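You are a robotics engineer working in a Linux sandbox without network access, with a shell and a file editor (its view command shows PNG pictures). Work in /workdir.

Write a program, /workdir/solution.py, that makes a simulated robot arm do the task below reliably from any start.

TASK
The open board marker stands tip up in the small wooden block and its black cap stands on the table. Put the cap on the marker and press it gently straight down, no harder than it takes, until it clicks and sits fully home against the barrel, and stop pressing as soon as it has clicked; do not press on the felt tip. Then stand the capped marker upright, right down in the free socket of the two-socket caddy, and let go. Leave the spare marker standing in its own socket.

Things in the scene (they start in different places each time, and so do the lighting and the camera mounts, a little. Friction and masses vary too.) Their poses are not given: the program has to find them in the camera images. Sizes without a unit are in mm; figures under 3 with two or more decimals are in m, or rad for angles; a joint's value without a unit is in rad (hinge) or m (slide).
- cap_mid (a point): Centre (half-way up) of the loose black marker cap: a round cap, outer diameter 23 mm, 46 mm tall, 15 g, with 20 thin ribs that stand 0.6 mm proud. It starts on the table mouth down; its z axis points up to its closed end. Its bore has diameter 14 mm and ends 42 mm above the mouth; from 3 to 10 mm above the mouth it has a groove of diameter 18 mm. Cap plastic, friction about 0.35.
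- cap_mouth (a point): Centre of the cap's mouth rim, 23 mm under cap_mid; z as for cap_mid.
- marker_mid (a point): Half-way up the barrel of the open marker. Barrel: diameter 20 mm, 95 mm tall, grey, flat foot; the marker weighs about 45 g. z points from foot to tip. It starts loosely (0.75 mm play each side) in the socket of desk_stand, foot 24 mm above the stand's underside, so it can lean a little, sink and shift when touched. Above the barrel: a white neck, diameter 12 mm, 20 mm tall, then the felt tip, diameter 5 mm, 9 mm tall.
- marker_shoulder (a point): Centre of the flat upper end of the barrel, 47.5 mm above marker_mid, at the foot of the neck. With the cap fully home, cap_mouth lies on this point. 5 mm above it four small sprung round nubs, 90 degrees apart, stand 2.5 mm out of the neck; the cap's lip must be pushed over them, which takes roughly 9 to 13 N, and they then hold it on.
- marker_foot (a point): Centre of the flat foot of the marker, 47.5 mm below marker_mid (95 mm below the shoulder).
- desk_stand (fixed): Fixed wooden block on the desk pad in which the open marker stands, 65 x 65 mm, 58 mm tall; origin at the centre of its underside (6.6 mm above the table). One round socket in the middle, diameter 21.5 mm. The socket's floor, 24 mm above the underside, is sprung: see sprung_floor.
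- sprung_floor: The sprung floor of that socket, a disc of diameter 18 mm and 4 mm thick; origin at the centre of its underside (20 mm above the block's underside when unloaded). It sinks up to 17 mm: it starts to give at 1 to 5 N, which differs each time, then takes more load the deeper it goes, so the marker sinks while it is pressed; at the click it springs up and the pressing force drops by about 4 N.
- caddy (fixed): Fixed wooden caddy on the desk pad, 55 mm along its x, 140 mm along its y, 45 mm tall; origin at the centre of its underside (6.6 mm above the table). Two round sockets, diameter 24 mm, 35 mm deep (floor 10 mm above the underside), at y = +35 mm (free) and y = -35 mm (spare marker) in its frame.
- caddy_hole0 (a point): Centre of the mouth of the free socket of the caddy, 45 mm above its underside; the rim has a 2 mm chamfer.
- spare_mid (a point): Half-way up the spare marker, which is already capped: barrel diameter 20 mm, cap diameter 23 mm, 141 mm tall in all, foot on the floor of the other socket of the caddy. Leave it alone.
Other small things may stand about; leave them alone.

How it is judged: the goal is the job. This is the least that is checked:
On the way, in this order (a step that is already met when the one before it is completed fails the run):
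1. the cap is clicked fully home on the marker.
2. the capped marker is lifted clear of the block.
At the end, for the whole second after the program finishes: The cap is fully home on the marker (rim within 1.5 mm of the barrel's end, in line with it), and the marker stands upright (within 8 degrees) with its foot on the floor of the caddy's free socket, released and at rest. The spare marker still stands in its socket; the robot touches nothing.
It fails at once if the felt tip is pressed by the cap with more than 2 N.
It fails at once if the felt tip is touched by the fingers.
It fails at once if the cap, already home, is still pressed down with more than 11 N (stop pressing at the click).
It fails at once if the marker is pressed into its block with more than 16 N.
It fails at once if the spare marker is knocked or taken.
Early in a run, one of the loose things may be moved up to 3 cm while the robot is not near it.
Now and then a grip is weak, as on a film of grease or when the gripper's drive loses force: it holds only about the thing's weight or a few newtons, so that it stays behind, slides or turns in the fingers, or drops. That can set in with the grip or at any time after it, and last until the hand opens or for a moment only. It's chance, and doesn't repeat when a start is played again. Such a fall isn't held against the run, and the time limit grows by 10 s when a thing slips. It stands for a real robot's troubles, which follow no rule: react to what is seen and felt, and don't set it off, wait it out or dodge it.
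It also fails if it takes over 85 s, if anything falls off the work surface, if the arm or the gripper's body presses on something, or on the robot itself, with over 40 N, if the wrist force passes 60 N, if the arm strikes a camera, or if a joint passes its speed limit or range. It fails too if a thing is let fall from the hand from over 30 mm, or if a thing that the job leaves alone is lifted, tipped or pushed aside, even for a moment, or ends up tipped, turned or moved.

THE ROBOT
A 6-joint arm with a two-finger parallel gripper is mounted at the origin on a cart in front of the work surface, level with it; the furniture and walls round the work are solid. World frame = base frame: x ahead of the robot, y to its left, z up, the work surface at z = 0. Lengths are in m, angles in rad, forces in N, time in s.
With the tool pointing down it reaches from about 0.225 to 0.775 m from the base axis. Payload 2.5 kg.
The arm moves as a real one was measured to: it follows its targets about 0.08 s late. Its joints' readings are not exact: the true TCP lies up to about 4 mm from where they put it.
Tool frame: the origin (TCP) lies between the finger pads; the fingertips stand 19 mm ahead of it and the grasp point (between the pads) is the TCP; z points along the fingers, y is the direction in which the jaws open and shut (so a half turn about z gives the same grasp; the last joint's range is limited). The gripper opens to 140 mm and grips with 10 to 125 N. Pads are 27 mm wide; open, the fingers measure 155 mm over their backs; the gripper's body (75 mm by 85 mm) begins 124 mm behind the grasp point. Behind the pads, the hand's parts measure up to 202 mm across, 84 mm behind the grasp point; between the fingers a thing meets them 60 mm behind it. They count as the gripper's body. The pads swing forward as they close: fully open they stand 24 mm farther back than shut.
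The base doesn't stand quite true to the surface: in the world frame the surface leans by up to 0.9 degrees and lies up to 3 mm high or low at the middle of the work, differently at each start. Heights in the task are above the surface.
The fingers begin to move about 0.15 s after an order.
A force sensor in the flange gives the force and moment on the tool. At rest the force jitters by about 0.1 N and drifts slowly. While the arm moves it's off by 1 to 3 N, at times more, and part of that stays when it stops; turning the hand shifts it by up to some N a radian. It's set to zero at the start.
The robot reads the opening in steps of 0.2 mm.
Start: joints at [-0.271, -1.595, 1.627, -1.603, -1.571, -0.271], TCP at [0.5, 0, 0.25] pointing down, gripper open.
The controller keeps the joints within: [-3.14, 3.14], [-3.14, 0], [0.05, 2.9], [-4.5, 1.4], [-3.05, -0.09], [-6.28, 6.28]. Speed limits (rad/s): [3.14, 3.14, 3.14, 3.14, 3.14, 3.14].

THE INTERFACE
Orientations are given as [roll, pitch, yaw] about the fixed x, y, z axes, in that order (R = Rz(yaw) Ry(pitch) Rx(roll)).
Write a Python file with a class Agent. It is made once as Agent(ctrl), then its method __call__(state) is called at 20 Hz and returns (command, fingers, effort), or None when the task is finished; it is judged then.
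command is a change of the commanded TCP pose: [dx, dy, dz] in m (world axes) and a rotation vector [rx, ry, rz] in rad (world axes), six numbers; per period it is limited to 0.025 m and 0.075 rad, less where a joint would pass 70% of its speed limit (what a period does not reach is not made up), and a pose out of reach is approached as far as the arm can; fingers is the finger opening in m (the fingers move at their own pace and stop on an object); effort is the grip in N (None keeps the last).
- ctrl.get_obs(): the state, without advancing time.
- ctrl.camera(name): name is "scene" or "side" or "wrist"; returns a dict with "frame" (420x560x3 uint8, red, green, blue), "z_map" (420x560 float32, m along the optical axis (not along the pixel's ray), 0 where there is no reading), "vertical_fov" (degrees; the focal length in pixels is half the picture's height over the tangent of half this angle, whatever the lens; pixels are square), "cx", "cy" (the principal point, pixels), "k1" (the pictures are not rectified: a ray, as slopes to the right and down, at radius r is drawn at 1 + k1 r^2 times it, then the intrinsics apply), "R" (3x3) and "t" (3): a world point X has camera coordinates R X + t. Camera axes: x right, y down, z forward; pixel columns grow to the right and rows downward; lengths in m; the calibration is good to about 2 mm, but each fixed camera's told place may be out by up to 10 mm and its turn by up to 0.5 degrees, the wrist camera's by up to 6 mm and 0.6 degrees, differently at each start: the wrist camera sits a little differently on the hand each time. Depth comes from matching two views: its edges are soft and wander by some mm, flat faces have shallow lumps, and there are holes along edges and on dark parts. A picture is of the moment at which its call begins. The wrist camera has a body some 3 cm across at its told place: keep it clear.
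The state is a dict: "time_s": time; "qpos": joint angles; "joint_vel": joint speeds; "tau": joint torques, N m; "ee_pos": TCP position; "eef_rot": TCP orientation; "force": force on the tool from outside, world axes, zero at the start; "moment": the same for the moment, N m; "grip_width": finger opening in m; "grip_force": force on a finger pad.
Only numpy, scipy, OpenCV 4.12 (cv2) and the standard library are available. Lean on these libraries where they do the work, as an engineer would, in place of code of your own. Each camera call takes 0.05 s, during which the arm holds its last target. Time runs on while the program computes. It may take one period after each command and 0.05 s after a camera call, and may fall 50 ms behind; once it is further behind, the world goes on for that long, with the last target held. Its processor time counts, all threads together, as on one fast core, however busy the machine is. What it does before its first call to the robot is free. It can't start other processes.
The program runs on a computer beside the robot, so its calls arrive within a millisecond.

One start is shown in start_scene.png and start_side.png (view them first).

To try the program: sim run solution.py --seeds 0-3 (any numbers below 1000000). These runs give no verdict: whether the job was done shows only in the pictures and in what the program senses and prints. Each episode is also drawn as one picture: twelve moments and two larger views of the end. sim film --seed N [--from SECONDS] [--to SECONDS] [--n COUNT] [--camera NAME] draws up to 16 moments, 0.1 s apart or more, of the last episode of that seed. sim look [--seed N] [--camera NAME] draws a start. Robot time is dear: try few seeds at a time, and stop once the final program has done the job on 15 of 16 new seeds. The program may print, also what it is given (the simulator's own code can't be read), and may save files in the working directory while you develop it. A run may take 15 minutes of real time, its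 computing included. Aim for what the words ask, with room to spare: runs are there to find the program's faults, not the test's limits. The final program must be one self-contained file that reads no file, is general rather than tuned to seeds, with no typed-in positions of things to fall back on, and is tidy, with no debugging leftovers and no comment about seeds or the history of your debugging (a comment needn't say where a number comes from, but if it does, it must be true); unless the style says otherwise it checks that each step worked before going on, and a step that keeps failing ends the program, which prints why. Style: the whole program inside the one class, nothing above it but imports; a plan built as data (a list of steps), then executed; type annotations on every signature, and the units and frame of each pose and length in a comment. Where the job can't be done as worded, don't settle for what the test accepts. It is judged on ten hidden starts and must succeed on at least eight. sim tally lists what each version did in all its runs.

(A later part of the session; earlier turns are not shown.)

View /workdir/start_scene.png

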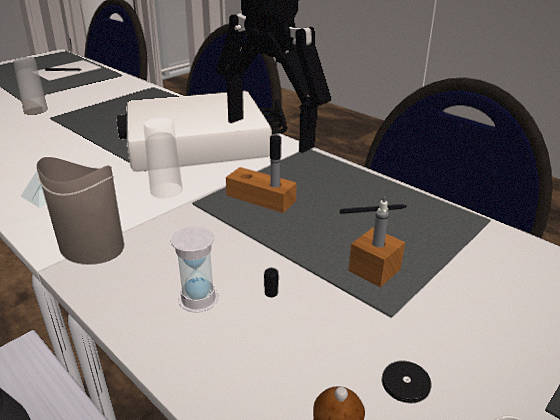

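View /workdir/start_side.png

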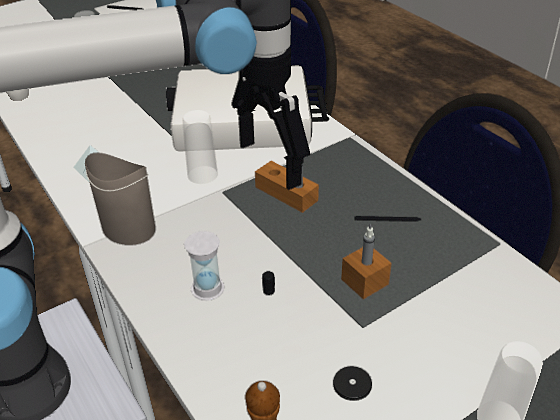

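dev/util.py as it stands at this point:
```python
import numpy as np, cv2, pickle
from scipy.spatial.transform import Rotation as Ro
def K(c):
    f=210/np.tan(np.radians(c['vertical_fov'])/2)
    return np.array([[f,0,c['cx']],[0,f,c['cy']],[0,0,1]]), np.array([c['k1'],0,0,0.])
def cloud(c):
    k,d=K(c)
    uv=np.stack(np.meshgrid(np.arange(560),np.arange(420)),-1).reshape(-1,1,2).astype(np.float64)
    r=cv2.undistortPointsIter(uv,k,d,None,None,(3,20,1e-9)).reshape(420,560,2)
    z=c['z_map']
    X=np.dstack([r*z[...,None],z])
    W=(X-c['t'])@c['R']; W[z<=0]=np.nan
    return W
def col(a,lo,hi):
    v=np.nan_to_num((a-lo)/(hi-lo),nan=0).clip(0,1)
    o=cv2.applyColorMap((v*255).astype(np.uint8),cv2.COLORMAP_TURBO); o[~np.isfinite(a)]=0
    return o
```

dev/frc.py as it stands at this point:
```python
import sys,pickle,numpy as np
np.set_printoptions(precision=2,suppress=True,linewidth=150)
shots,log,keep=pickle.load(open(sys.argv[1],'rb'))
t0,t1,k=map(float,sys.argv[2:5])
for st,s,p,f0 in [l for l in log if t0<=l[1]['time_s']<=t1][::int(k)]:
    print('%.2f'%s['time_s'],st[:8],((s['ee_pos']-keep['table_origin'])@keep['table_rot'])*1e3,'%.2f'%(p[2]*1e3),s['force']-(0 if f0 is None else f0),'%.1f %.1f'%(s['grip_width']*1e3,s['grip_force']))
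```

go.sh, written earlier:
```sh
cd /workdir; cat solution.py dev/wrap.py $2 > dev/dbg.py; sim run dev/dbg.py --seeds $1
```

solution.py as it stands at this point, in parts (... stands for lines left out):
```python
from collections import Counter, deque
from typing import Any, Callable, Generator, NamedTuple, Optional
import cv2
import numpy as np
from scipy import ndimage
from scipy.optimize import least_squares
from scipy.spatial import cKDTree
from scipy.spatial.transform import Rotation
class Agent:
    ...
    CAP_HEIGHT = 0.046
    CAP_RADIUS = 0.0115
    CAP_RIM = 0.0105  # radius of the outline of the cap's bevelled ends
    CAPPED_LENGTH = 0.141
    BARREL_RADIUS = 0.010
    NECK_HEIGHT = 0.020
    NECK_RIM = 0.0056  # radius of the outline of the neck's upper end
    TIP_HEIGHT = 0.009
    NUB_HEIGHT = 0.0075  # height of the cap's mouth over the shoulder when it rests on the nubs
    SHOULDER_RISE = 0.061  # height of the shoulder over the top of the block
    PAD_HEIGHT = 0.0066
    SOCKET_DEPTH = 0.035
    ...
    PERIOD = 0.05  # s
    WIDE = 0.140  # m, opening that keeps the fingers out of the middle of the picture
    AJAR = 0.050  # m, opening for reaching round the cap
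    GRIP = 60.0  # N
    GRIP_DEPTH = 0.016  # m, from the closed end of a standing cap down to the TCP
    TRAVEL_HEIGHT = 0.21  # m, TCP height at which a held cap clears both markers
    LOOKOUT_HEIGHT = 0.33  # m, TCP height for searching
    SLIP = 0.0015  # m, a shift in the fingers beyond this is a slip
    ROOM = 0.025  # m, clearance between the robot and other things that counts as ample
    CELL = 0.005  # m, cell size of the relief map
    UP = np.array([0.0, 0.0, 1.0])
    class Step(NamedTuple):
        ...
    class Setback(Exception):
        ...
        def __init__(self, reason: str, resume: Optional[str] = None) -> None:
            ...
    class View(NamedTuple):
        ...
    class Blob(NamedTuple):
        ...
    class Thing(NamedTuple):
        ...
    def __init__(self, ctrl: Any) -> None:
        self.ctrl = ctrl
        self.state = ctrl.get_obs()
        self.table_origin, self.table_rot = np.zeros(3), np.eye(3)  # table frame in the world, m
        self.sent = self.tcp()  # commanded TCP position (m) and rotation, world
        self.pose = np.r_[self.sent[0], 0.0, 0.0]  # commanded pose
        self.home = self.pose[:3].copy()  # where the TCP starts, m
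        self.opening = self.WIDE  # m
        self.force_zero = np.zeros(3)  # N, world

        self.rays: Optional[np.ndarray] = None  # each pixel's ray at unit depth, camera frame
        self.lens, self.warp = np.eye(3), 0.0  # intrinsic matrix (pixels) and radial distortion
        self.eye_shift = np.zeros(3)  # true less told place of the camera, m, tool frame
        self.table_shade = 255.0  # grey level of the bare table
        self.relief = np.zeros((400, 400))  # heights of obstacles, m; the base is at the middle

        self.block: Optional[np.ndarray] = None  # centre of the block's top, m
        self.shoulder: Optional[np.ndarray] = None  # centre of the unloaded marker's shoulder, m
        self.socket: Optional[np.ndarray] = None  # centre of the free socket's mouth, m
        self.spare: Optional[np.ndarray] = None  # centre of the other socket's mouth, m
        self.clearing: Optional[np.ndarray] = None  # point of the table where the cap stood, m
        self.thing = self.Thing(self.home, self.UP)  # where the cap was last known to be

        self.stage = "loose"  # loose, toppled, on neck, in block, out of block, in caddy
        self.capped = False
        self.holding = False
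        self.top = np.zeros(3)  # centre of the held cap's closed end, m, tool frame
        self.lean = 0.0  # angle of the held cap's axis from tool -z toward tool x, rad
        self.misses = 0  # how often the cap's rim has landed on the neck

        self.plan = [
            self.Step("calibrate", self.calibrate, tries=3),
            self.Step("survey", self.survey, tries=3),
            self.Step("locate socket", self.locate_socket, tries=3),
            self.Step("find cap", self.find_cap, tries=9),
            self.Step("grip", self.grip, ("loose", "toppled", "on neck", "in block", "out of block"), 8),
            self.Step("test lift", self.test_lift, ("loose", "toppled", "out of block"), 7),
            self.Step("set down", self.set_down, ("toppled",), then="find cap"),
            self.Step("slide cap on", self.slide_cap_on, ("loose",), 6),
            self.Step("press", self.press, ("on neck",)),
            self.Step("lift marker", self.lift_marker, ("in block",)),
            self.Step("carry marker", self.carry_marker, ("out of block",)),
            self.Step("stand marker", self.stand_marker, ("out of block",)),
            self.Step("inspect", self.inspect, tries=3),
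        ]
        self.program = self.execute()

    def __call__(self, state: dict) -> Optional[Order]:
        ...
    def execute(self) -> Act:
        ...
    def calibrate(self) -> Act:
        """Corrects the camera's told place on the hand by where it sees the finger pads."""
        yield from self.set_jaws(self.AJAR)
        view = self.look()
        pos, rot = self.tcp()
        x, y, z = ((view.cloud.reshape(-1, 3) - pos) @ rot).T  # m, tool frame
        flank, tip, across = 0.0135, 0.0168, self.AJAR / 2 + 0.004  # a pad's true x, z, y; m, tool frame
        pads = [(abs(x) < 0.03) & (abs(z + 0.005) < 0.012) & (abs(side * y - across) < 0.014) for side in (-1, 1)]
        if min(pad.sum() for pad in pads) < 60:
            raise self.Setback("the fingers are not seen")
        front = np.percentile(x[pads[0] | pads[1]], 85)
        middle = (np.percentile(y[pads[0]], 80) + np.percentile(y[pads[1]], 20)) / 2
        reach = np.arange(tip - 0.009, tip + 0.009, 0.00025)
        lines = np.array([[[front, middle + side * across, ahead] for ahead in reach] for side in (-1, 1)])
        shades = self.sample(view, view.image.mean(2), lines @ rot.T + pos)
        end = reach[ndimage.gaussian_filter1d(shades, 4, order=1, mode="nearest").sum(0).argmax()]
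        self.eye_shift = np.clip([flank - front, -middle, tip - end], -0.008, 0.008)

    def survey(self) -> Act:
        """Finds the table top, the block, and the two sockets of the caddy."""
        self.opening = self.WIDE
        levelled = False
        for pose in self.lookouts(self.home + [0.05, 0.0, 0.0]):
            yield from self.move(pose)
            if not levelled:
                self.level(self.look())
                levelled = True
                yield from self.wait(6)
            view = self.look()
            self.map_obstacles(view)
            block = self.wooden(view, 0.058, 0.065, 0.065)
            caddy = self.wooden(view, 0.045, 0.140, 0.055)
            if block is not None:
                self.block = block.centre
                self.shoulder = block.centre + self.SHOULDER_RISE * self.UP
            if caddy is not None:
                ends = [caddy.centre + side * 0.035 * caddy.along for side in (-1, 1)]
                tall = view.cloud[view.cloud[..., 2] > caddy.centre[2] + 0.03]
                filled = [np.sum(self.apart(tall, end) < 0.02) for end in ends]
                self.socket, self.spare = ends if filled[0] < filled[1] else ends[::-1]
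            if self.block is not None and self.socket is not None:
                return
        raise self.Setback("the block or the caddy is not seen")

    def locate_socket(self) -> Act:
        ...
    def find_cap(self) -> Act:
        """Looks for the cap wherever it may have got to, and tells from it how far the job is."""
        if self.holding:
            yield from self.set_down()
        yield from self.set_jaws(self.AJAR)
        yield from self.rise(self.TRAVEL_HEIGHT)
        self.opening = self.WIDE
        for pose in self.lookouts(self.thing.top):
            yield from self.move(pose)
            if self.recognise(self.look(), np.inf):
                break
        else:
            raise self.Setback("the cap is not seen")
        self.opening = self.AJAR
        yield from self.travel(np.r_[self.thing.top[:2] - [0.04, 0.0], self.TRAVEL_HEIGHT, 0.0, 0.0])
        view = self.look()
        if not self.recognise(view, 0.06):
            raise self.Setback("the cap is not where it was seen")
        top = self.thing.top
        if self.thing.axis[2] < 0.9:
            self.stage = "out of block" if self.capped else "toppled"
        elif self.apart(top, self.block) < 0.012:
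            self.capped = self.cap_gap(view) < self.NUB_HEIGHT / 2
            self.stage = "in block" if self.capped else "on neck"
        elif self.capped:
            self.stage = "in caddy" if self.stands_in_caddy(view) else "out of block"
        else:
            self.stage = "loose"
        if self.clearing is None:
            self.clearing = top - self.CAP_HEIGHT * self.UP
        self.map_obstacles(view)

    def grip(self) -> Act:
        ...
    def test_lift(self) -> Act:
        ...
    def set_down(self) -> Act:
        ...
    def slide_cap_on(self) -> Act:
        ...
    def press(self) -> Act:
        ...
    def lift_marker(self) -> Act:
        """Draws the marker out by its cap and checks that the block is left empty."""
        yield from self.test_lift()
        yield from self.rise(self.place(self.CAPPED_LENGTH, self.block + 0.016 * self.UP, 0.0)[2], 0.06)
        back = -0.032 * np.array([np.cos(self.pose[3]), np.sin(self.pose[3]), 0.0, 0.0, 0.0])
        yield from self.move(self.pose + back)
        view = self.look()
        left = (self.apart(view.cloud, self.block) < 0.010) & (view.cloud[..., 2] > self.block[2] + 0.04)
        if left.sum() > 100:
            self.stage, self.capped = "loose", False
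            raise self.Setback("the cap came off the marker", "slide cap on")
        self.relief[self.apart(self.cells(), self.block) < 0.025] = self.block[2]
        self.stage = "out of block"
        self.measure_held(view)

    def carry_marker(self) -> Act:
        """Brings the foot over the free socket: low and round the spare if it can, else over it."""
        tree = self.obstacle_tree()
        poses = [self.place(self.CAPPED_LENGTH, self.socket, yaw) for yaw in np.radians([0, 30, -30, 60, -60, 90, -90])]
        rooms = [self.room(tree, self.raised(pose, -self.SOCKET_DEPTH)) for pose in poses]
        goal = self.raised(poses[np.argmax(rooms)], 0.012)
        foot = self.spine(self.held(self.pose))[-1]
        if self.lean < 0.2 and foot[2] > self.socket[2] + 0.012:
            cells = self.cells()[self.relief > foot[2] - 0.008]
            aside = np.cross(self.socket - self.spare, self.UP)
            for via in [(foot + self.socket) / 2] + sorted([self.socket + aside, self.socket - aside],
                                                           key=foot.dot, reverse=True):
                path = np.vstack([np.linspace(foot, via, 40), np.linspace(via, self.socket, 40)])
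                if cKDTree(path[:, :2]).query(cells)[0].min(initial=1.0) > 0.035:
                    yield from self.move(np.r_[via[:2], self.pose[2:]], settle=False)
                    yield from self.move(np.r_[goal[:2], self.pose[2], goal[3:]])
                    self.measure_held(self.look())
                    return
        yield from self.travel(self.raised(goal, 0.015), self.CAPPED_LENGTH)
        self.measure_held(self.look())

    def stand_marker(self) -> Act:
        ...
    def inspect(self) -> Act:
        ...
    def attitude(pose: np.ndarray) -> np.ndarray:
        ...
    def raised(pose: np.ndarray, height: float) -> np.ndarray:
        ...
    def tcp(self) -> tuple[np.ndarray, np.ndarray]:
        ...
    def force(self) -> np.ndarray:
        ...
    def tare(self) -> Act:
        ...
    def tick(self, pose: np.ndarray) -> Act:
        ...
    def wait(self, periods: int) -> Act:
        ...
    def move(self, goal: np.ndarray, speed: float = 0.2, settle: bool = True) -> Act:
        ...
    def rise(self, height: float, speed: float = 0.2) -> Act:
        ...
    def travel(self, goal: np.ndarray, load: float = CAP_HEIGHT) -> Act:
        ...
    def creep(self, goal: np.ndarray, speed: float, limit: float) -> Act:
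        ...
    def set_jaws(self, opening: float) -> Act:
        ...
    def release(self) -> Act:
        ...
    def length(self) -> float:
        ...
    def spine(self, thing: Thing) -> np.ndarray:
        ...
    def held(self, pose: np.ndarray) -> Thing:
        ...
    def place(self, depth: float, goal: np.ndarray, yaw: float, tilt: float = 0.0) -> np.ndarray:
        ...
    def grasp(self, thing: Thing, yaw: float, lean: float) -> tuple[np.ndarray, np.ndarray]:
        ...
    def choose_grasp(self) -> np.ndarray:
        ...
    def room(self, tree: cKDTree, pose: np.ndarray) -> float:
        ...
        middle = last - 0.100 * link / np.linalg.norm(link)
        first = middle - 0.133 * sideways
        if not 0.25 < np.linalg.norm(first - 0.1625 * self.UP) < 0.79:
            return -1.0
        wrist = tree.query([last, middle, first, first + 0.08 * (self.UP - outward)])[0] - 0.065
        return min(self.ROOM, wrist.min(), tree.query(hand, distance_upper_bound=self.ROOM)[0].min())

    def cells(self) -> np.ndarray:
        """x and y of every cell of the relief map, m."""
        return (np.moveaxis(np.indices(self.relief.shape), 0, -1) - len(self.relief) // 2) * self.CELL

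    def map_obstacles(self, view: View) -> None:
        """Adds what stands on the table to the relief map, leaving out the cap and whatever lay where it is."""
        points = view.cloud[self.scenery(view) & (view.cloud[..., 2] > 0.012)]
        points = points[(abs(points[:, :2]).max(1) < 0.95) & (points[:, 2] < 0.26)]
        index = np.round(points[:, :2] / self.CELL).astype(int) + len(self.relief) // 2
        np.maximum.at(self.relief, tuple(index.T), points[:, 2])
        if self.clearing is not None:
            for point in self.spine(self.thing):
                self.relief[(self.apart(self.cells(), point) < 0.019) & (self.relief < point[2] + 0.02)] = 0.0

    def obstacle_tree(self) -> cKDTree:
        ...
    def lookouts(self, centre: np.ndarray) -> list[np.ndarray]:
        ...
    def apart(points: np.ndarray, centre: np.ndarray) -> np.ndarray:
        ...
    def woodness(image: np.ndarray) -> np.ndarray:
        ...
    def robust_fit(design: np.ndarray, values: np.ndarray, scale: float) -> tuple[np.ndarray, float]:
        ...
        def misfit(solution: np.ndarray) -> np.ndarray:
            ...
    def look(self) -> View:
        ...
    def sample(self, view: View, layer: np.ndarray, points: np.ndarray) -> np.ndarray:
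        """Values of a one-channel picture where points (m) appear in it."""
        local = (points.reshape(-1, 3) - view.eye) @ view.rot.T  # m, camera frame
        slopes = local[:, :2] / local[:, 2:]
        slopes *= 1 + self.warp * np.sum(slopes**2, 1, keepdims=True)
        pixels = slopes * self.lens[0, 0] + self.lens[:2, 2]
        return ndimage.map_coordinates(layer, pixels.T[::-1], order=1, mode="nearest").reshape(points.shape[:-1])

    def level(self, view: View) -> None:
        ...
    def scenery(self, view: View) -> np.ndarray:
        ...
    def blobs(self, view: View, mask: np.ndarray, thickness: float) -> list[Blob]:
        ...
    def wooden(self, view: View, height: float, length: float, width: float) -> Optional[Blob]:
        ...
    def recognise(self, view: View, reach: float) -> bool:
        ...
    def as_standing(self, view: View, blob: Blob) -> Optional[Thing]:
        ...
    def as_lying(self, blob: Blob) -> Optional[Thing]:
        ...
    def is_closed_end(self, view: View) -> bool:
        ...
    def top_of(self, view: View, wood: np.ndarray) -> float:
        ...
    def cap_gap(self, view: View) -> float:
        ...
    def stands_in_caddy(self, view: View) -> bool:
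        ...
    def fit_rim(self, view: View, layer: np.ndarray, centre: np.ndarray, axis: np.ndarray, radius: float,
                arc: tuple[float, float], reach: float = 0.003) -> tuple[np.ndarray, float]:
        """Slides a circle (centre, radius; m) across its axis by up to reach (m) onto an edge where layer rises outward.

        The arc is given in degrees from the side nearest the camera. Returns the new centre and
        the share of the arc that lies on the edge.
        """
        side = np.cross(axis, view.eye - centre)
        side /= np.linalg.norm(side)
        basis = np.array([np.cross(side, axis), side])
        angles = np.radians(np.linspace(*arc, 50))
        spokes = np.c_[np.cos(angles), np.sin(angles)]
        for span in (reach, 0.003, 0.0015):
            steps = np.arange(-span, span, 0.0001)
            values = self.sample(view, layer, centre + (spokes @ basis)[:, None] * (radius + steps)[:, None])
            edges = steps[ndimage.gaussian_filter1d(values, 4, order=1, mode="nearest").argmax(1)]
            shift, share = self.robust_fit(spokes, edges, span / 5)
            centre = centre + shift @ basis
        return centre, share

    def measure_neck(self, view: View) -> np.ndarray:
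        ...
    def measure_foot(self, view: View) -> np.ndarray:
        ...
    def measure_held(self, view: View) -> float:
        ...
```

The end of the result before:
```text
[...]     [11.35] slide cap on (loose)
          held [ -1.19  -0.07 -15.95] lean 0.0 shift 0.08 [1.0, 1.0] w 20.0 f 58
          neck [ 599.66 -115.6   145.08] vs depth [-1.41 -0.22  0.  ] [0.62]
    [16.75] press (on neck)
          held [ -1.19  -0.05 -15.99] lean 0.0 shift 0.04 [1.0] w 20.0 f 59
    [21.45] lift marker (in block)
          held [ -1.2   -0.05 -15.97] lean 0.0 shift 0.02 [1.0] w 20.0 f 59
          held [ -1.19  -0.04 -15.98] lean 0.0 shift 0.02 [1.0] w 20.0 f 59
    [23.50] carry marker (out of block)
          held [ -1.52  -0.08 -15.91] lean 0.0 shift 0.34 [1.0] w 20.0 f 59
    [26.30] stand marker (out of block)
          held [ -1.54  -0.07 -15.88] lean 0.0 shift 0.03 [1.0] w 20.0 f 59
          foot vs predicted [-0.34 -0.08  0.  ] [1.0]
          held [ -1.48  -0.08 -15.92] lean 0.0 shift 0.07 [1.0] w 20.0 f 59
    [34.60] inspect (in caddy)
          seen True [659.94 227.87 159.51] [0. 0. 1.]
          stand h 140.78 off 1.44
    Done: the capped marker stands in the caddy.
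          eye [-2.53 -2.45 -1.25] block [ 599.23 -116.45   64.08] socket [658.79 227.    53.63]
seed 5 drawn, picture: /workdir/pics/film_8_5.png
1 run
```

```bash
cd /workdir; python3 -c "
import sys; sys.path.insert(0,'dev')
from util import *
shots,log,keep=pickle.load(open('dev/data/r22294570.pkl','rb'))
r=keep['relief'][230:380,130:290][::-1,::-1].copy(); r[r==0]=np.nan
a=cv2.resize(col(r,0,.2),None,fx=5.6,fy=5.6,interpolation=0)
b=np.vstack([shots[i]['shot']['frame'][...,::-1] for i in (4,7)])
cv2.imwrite('m.png',np.hstack([a,b]))
print((keep['relief'][270:296,198:220]*1000).astype(int))
"; python3 dev/frc.py dev/data/r22294570.pkl 31.5 34 2
```

View /workdir/m.png

```text
[[  0   0   0   0 121 121 122 121 121 121 121 121 120 120 110   0   0   0
    0   0   0   0]
 [  0   0 111 119 122 121 121 121 121 122 122 121 122 120 120   0   0   0
    0   0   0   0]
 [  0   0   0 121 122 122 122 121 121 122 122 121 122 121 120   0   0   0
    0   0   0   0]
 [  0   0   0 121 121 121 123 121 121 122 121 122 122 121 121 113   0   0
    0   0   0   0]
 [  0   0 120 122 122 121 120 122 122 121 121 121 121 122 121   0   0   0
    0   0   0   0]
 [  0   0 122 122 121 121 120 121 121 122 121 122 121 121 121   0   0   0
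    0   0   0   0]
 [  0   0   0 122 122 121 120 122 122 121 121 121 121 122 120   0   0   0
    0   0   0   0]
 [  0   0   0 121 121 122 123 121 121 120 121 122 121 122 120   0   0   0
    0   0   0   0]
 [  0   0   0   0 122 121 121 121 121 121 121 121 122 120   0   0   0   0
    0   0   0   0]
 [  0   0   0   0 120 121 121 121 120 121 121 122 121   0   0   0   0   0
    0   0   0   0]
 [  0   0   0   0   0   0 121 121 120 121 121 120   0   0   0   0   0   0
    0   0   0   0]
 [  0   0   0   0   0   0   0   0   0   0   0   0   0   0   0   0   0   0
    0   0   0   0]
 [  0   0   0   0   0   0   0   0   0   0   0   0   0   0   0   0   0   0
    0   0   0   0]
 [  0   0   0   0   0   0   0   0   0   0   0   0   0   0   0   0   0   0
    0   0   0   0]
 [  0   0   0   0   0   0   0   0   0   0   0   0   0   0   0   0   0   0
    0   0   0   0]
 [  0   0   0   0   0   0   0   0   0   0   0   0   0   0   0   0   0   0
    0   0   0   0]
 [  0   0   0   0   0   0   0   0   0   0   0   0   0   0   0   0   0   0
    0   0   0   0]
 [  0   0   0   0   0   0   0   0   0   0   0   0   0   0   0   0   0   0
    0   0   0   0]
 [  0   0   0   0   0   0   0   0   0   0   0   0   0   0   0   0   0   0
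    0   0   0   0]
 [  0   0   0   0   0   0   0   0   0   0   0   0   0   0   0   0   0   0
    0   0   0   0]
 [  0   0   0   0   0   0   0   0   0   0   0   0   0   0   0   0   0   0
    0   0   0   0]
 [  0   0   0   0   0   0   0   0   0   0   0   0   0   0   0   0   0   0
    0   0   0   0]
 [  0   0   0   0   0   0   0   0   0   0   0   0   0   0   0   0   0   0
    0   0   0   0]
 [  0   0   0   0   0   0   0   0   0   0   0   0   0   0   0   0   0   0
    0   0   0   0]
 [  0   0   0   0   0   0   0   0   0   0   0   0   0   0   0   0   0   0
    0   0   0   0]
 [  0   0   0   0   0   0   0   0   0   0  46  48  47  46   0   0   0   0
    0   0   0   0]]
31.50 stand ma [660.44 227.78 155.98] 155.59 [-1.11 -0.7  -1.52] 20.0 58.6
31.60 stand ma [660.45 227.78 155.29] 154.89 [-1.31 -0.91 -1.27] 20.0 58.6
31.70 stand ma [660.45 227.79 154.6 ] 154.20 [-1.33 -0.93 -1.61] 20.0 58.6
31.80 stand ma [660.45 227.78 153.91] 153.51 [-1.48 -0.8  -1.23] 20.0 58.6
31.90 stand ma [660.44 227.79 153.21] 152.81 [-1.06 -0.88 -1.29] 20.0 58.6
32.00 stand ma [660.44 227.79 152.51] 152.12 [-1.11 -0.76 -1.42] 20.0 58.6
32.10 stand ma [660.44 227.78 151.82] 151.43 [-1.28 -1.32 -1.32] 20.0 58.6
32.20 stand ma [660.44 227.78 151.13] 150.73 [-1.27 -0.97 -1.04] 20.0 58.6
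32.30 stand ma [660.45 227.79 150.44] 150.04 [-1.12 -0.8  -1.05] 20.0 58.6
32.40 stand ma [660.45 227.79 149.74] 149.34 [-1.45 -0.98 -1.34] 20.0 58.6
32.50 stand ma [660.44 227.78 149.05] 148.65 [-1.1  -0.94 -1.12] 20.0 58.6
32.60 stand ma [660.45 227.78 148.36] 147.96 [-1.37 -0.95 -0.81] 20.0 58.6
32.70 stand ma [660.44 227.78 147.66] 147.26 [-1.23 -0.88 -1.19] 20.0 58.6
32.80 stand ma [660.44 227.78 146.96] 146.57 [-0.89 -0.69 -1.9 ] 20.0 58.6
32.90 stand ma [660.44 227.79 146.29] 146.12 [-1.14 -1.06 -1.75] 20.0 58.6
33.00 stand ma [660.44 227.78 145.97] 145.93 [-1.29 -0.6  -1.56] 20.0 58.6
33.10 stand ma [660.44 227.78 145.78] 145.73 [-0.96 -0.81 -1.44] 20.0 58.6
33.20 stand ma [660.44 227.78 145.58] 145.54 [-0.49 -1.41 -1.36] 20.0 58.6
33.30 stand ma [660.45 227.79 145.39] 145.34 [-0.23 -0.7  -1.47] 20.0 58.6
33.40 stand ma [660.44 227.79 145.2 ] 145.14 [-0.78 -0.95 -1.51] 20.0 58.6
33.50 stand ma [660.44 227.78 144.99] 144.95 [-0.7  -0.83 -1.85] 20.0 58.6
33.60 stand ma [660.44 227.78 144.8 ] 144.75 [-0.59 -0.66 -1.58] 20.0 58.6
33.70 stand ma [660.44 227.79 144.6 ] 144.55 [-0.64 -0.87 -1.52] 20.0 58.6
33.80 stand ma [660.44 227.79 144.41] 144.36 [-1.02 -1.26 -1.61] 20.0 58.6
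33.90 stand ma [660.44 227.79 144.21] 144.16 [-0.49 -0.73 -1.67] 20.0 58.6
34.00 stand ma [660.46 227.79 144.04] 143.96 [-0.71 -0.68 -0.97] 20.0 58.6
```

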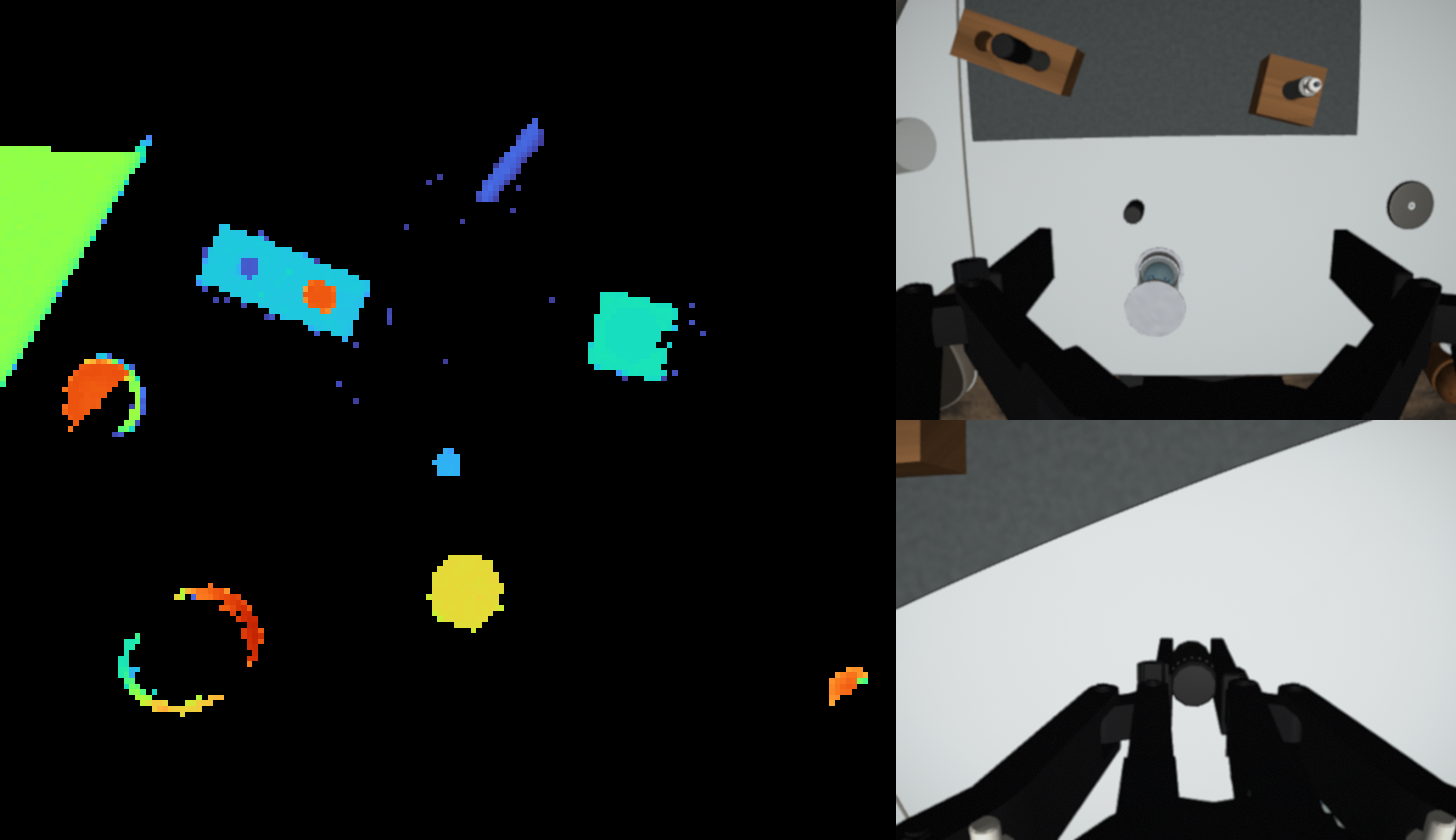

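```bash
cd /workdir; python3 - <<'E'
s=open('solution.py').read()
def rep(a,b):
    global s
    assert s.count(a)==1,(s.count(a),a); s=s.replace(a,b)
rep('''        """Adds what stands on the table to the relief map, leaving out the cap and whatever lay where it is."""
        points = view.cloud[self.scenery(view) & (view.cloud[..., 2] > 0.012)]
''','''        """Brings the relief map up to date: drops what the view sees through, adds what it shows, omits the cap."""
        taken = self.relief > 0
        tops = np.c_[self.cells[taken], self.relief[taken]]
        nearest = cv2.erode(np.where(view.depth > 0, view.depth, np.inf), np.ones((5, 5)))
        beyond = self.sample(view, np.where(nearest < 3.0, nearest, 0.0), tops) - (tops - view.eye) @ view.rot[2]
        self.relief[taken] *= beyond < 0.015
        raised = cv2.morphologyEx((view.cloud[..., 2] > 0.012).astype(np.uint8), cv2.MORPH_OPEN, np.ones((2, 2)))
        points = view.cloud[self.scenery(view) & (raised > 0) & (view.cloud[..., 2] > 0.012)]
''')
rep('''            for point in self.spine(self.thing):
                self.relief[(self.apart(self.cells(), point) < 0.019) & (self.relief < point[2] + 0.02)] = 0.0
''','''            taken, spine = self.relief > 0, self.spine(self.thing)
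            away = cKDTree(spine[:, :2]).query(self.cells[taken])[0] > 0.019
            self.relief[taken] *= away | (self.relief[taken] > spine[:, 2].max() + 0.02)
''')
rep('''    def cells(self) -> np.ndarray:
        """x and y of every cell of the relief map, m."""
        return (np.moveaxis(np.indices(self.relief.shape), 0, -1) - len(self.relief) // 2) * self.CELL

''','')
s=s.replace('self.cells()','self.cells')
rep('''the base is at the middle
''','''the base is at the middle
        self.cells = (np.moveaxis(np.indices((400, 400)), 0, -1) - 200) * self.CELL  # their x and y, m
''')
rep('''        slopes = local[:, :2] / local[:, 2:]
''','''        slopes = np.clip(local[:, :2] / local[:, 2:], -1.0, 1.0)
''')
rep('''order=1, mode="nearest").reshape(points.shape[:-1])''','''order=1).reshape(points.shape[:-1])''')
rep('''where points (m) appear in it."""''','''where points (m) appear in it; 0 outside it."""''')
rep('''            if self.recognise(self.look(), np.inf):
                break
''','''            view = self.look()
            self.map_obstacles(view)
            if self.recognise(view, np.inf):
                break
''')
rep('''        for span in (reach, 0.003, 0.0015):''','''        design = np.c_[spokes, np.ones(len(spokes))] if np.ptp(arc) > 300 else spokes  # A whole ring shows its size too.
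        for span in (reach, 0.003, 0.0015):''')
rep('''self.robust_fit(spokes, edges, span / 5)
            centre = centre + shift @ basis''','''self.robust_fit(design, edges, span / 5)
            centre = centre + shift[:2] @ basis''')
open('solution.py','w').write(s)
E
cat > dev/fA.py <<'E'
_D=Agent
class Agent(_D):
    n=0; loose=None
    def measure_neck(s,v):
        r=super().measure_neck(v); s.n+=1
        return r+(np.array([.0028,0,0]) if s.n==1 else 0)
    def fault(s,r):
        if s._step=='press' and s.loose is None and s.force()[2]>5.5: s.loose=True
        if s.loose and r[1]>0.03: s.loose=False
        if s.loose: return r[0],0.0236,10.
        return r
E
bash dev/go.sh 7 dev/fA.py
```

```text
seed 7: ran (57.17 s, 0.07 s of it while the program computed)
  peaks (forces smoothed over 0.04 s; joint_speed as a share of its limit): {'wrist_N': 8.02, 'joint_speed': 0.33}
  printed:
    /workdir/dev/data/r22306101.pkl
    [0.00] calibrate (loose)
    [0.55] survey (loose)
    [1.80] locate socket (loose)
    [3.45] find cap (loose)
          seen True [481.    26.73  44.97] [0. 0. 1.]
          seen True [480.91  28.87  44.08] [0. 0. 1.]
    [6.15] grip (loose)
          grasp [480.91  28.87  28.08] [0. 0.] room 25.0
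          seen True [482.81  29.89  44.73] [0. 0. 1.]
          held [  0.06  -0.01 -16.03] lean 0.0 shift 0.07 [1.0, 1.0] w 20.5 f 58
    [10.35] test lift (loose)
          held [  0.03  -0.02 -15.98] lean 0.0 shift 0.06 [1.0, 1.0] w 20.2 f 58
    [11.10] slide cap on (loose)
          held [  0.09  -0.05 -15.91] lean 0.0 shift 0.09 [1.0, 1.0] w 20.2 f 58
          neck [613.28 -81.68 145.35] vs depth [-1.22  0.11  0.  ] [0.86]
    [16.20] press (on neck)
          held [  0.37   0.16 -21.69] lean 0.0 shift 5.79 [1.0] w 23.7 f 0
    19.9 s, press: the cap slid in the fingers.
    [19.90] find cap (on neck)
          seen True [616.31 -83.1  179.26] [0. 0. 1.]
          seen True [616.65 -81.96 178.51] [0. 0. 1.]
          gap 7.3
    [22.70] grip (on neck)
          grasp [616.65 -81.96 162.51] [0. 0.] room 25.0
          seen True [617.37 -82.41 179.16] [0. 0. 1.]
          held [ -0.95  -0.07 -15.74] lean 0.0 shift 0.98 [1.0] w 20.2 f 59
    [26.40] press (on neck)
          held [ -0.55  -0.08 -21.53] lean 0.0 shift 5.8 [1.0] w 23.0 f 0
    29.7 s, press: the cap slid in the fingers.
    [29.70] find cap (on neck)
          seen True [617.11 -83.64 178.98] [0. 0. 1.]
          seen True [617.42 -82.77 178.23] [0. 0. 1.]
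          gap 7.02
    [32.50] grip (on neck)
          grasp [617.42 -82.77 162.23] [0. 0.] room 25.0
          seen True [617.78 -82.91 178.84] [0. 0. 1.]
          held [ -0.65  -0.1  -15.87] lean 0.0 shift 0.67 [1.0] w 20.0 f 59
    [36.20] press (on neck)
          held [ -0.62  -0.1  -15.93] lean 0.0 shift 0.07 [1.0] w 20.0 f 59
    [41.05] lift marker (in block)
          held [ -0.63  -0.1  -15.91] lean 0.0 shift 0.03 [1.0] w 20.0 f 59
          held [ -0.61  -0.1  -15.96] lean 0.0 shift 0.06 [1.0] w 20.0 f 59
    [43.10] carry marker (out of block)
          held [ -0.68  -0.11 -15.87] lean 0.0 shift 0.12 [1.0] w 20.0 f 59
    [45.65] stand marker (out of block)
          held [ -0.64  -0.11 -15.87] lean 0.0 shift 0.04 [0.96] w 20.0 f 59
          foot vs predicted [-4.62  3.14  0.  ] [0.98]
          held [ -0.65  -0.11 -15.92] lean 2.2 shift 0.05 [0.72] w 20.0 f 59
          foot vs predicted [-0.18  0.46  0.  ] [1.0]
          held [ -0.67   0.03 -15.93] lean 2.2 shift 0.15 [0.94] w 20.0 f 59
    [54.20] inspect (in caddy)
          seen True [626.32 233.21 159.72] [0. 0. 1.]
          stand h 140.64 off 1.24
    Done: the capped marker stands in the caddy.
          eye [2.17 0.51 3.5 ] block [612.3  -81.99  64.35] socket [625.54 234.17  53.74]
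seed 7 drawn, picture: /workdir/pics/film_9_7.png
1 run
```

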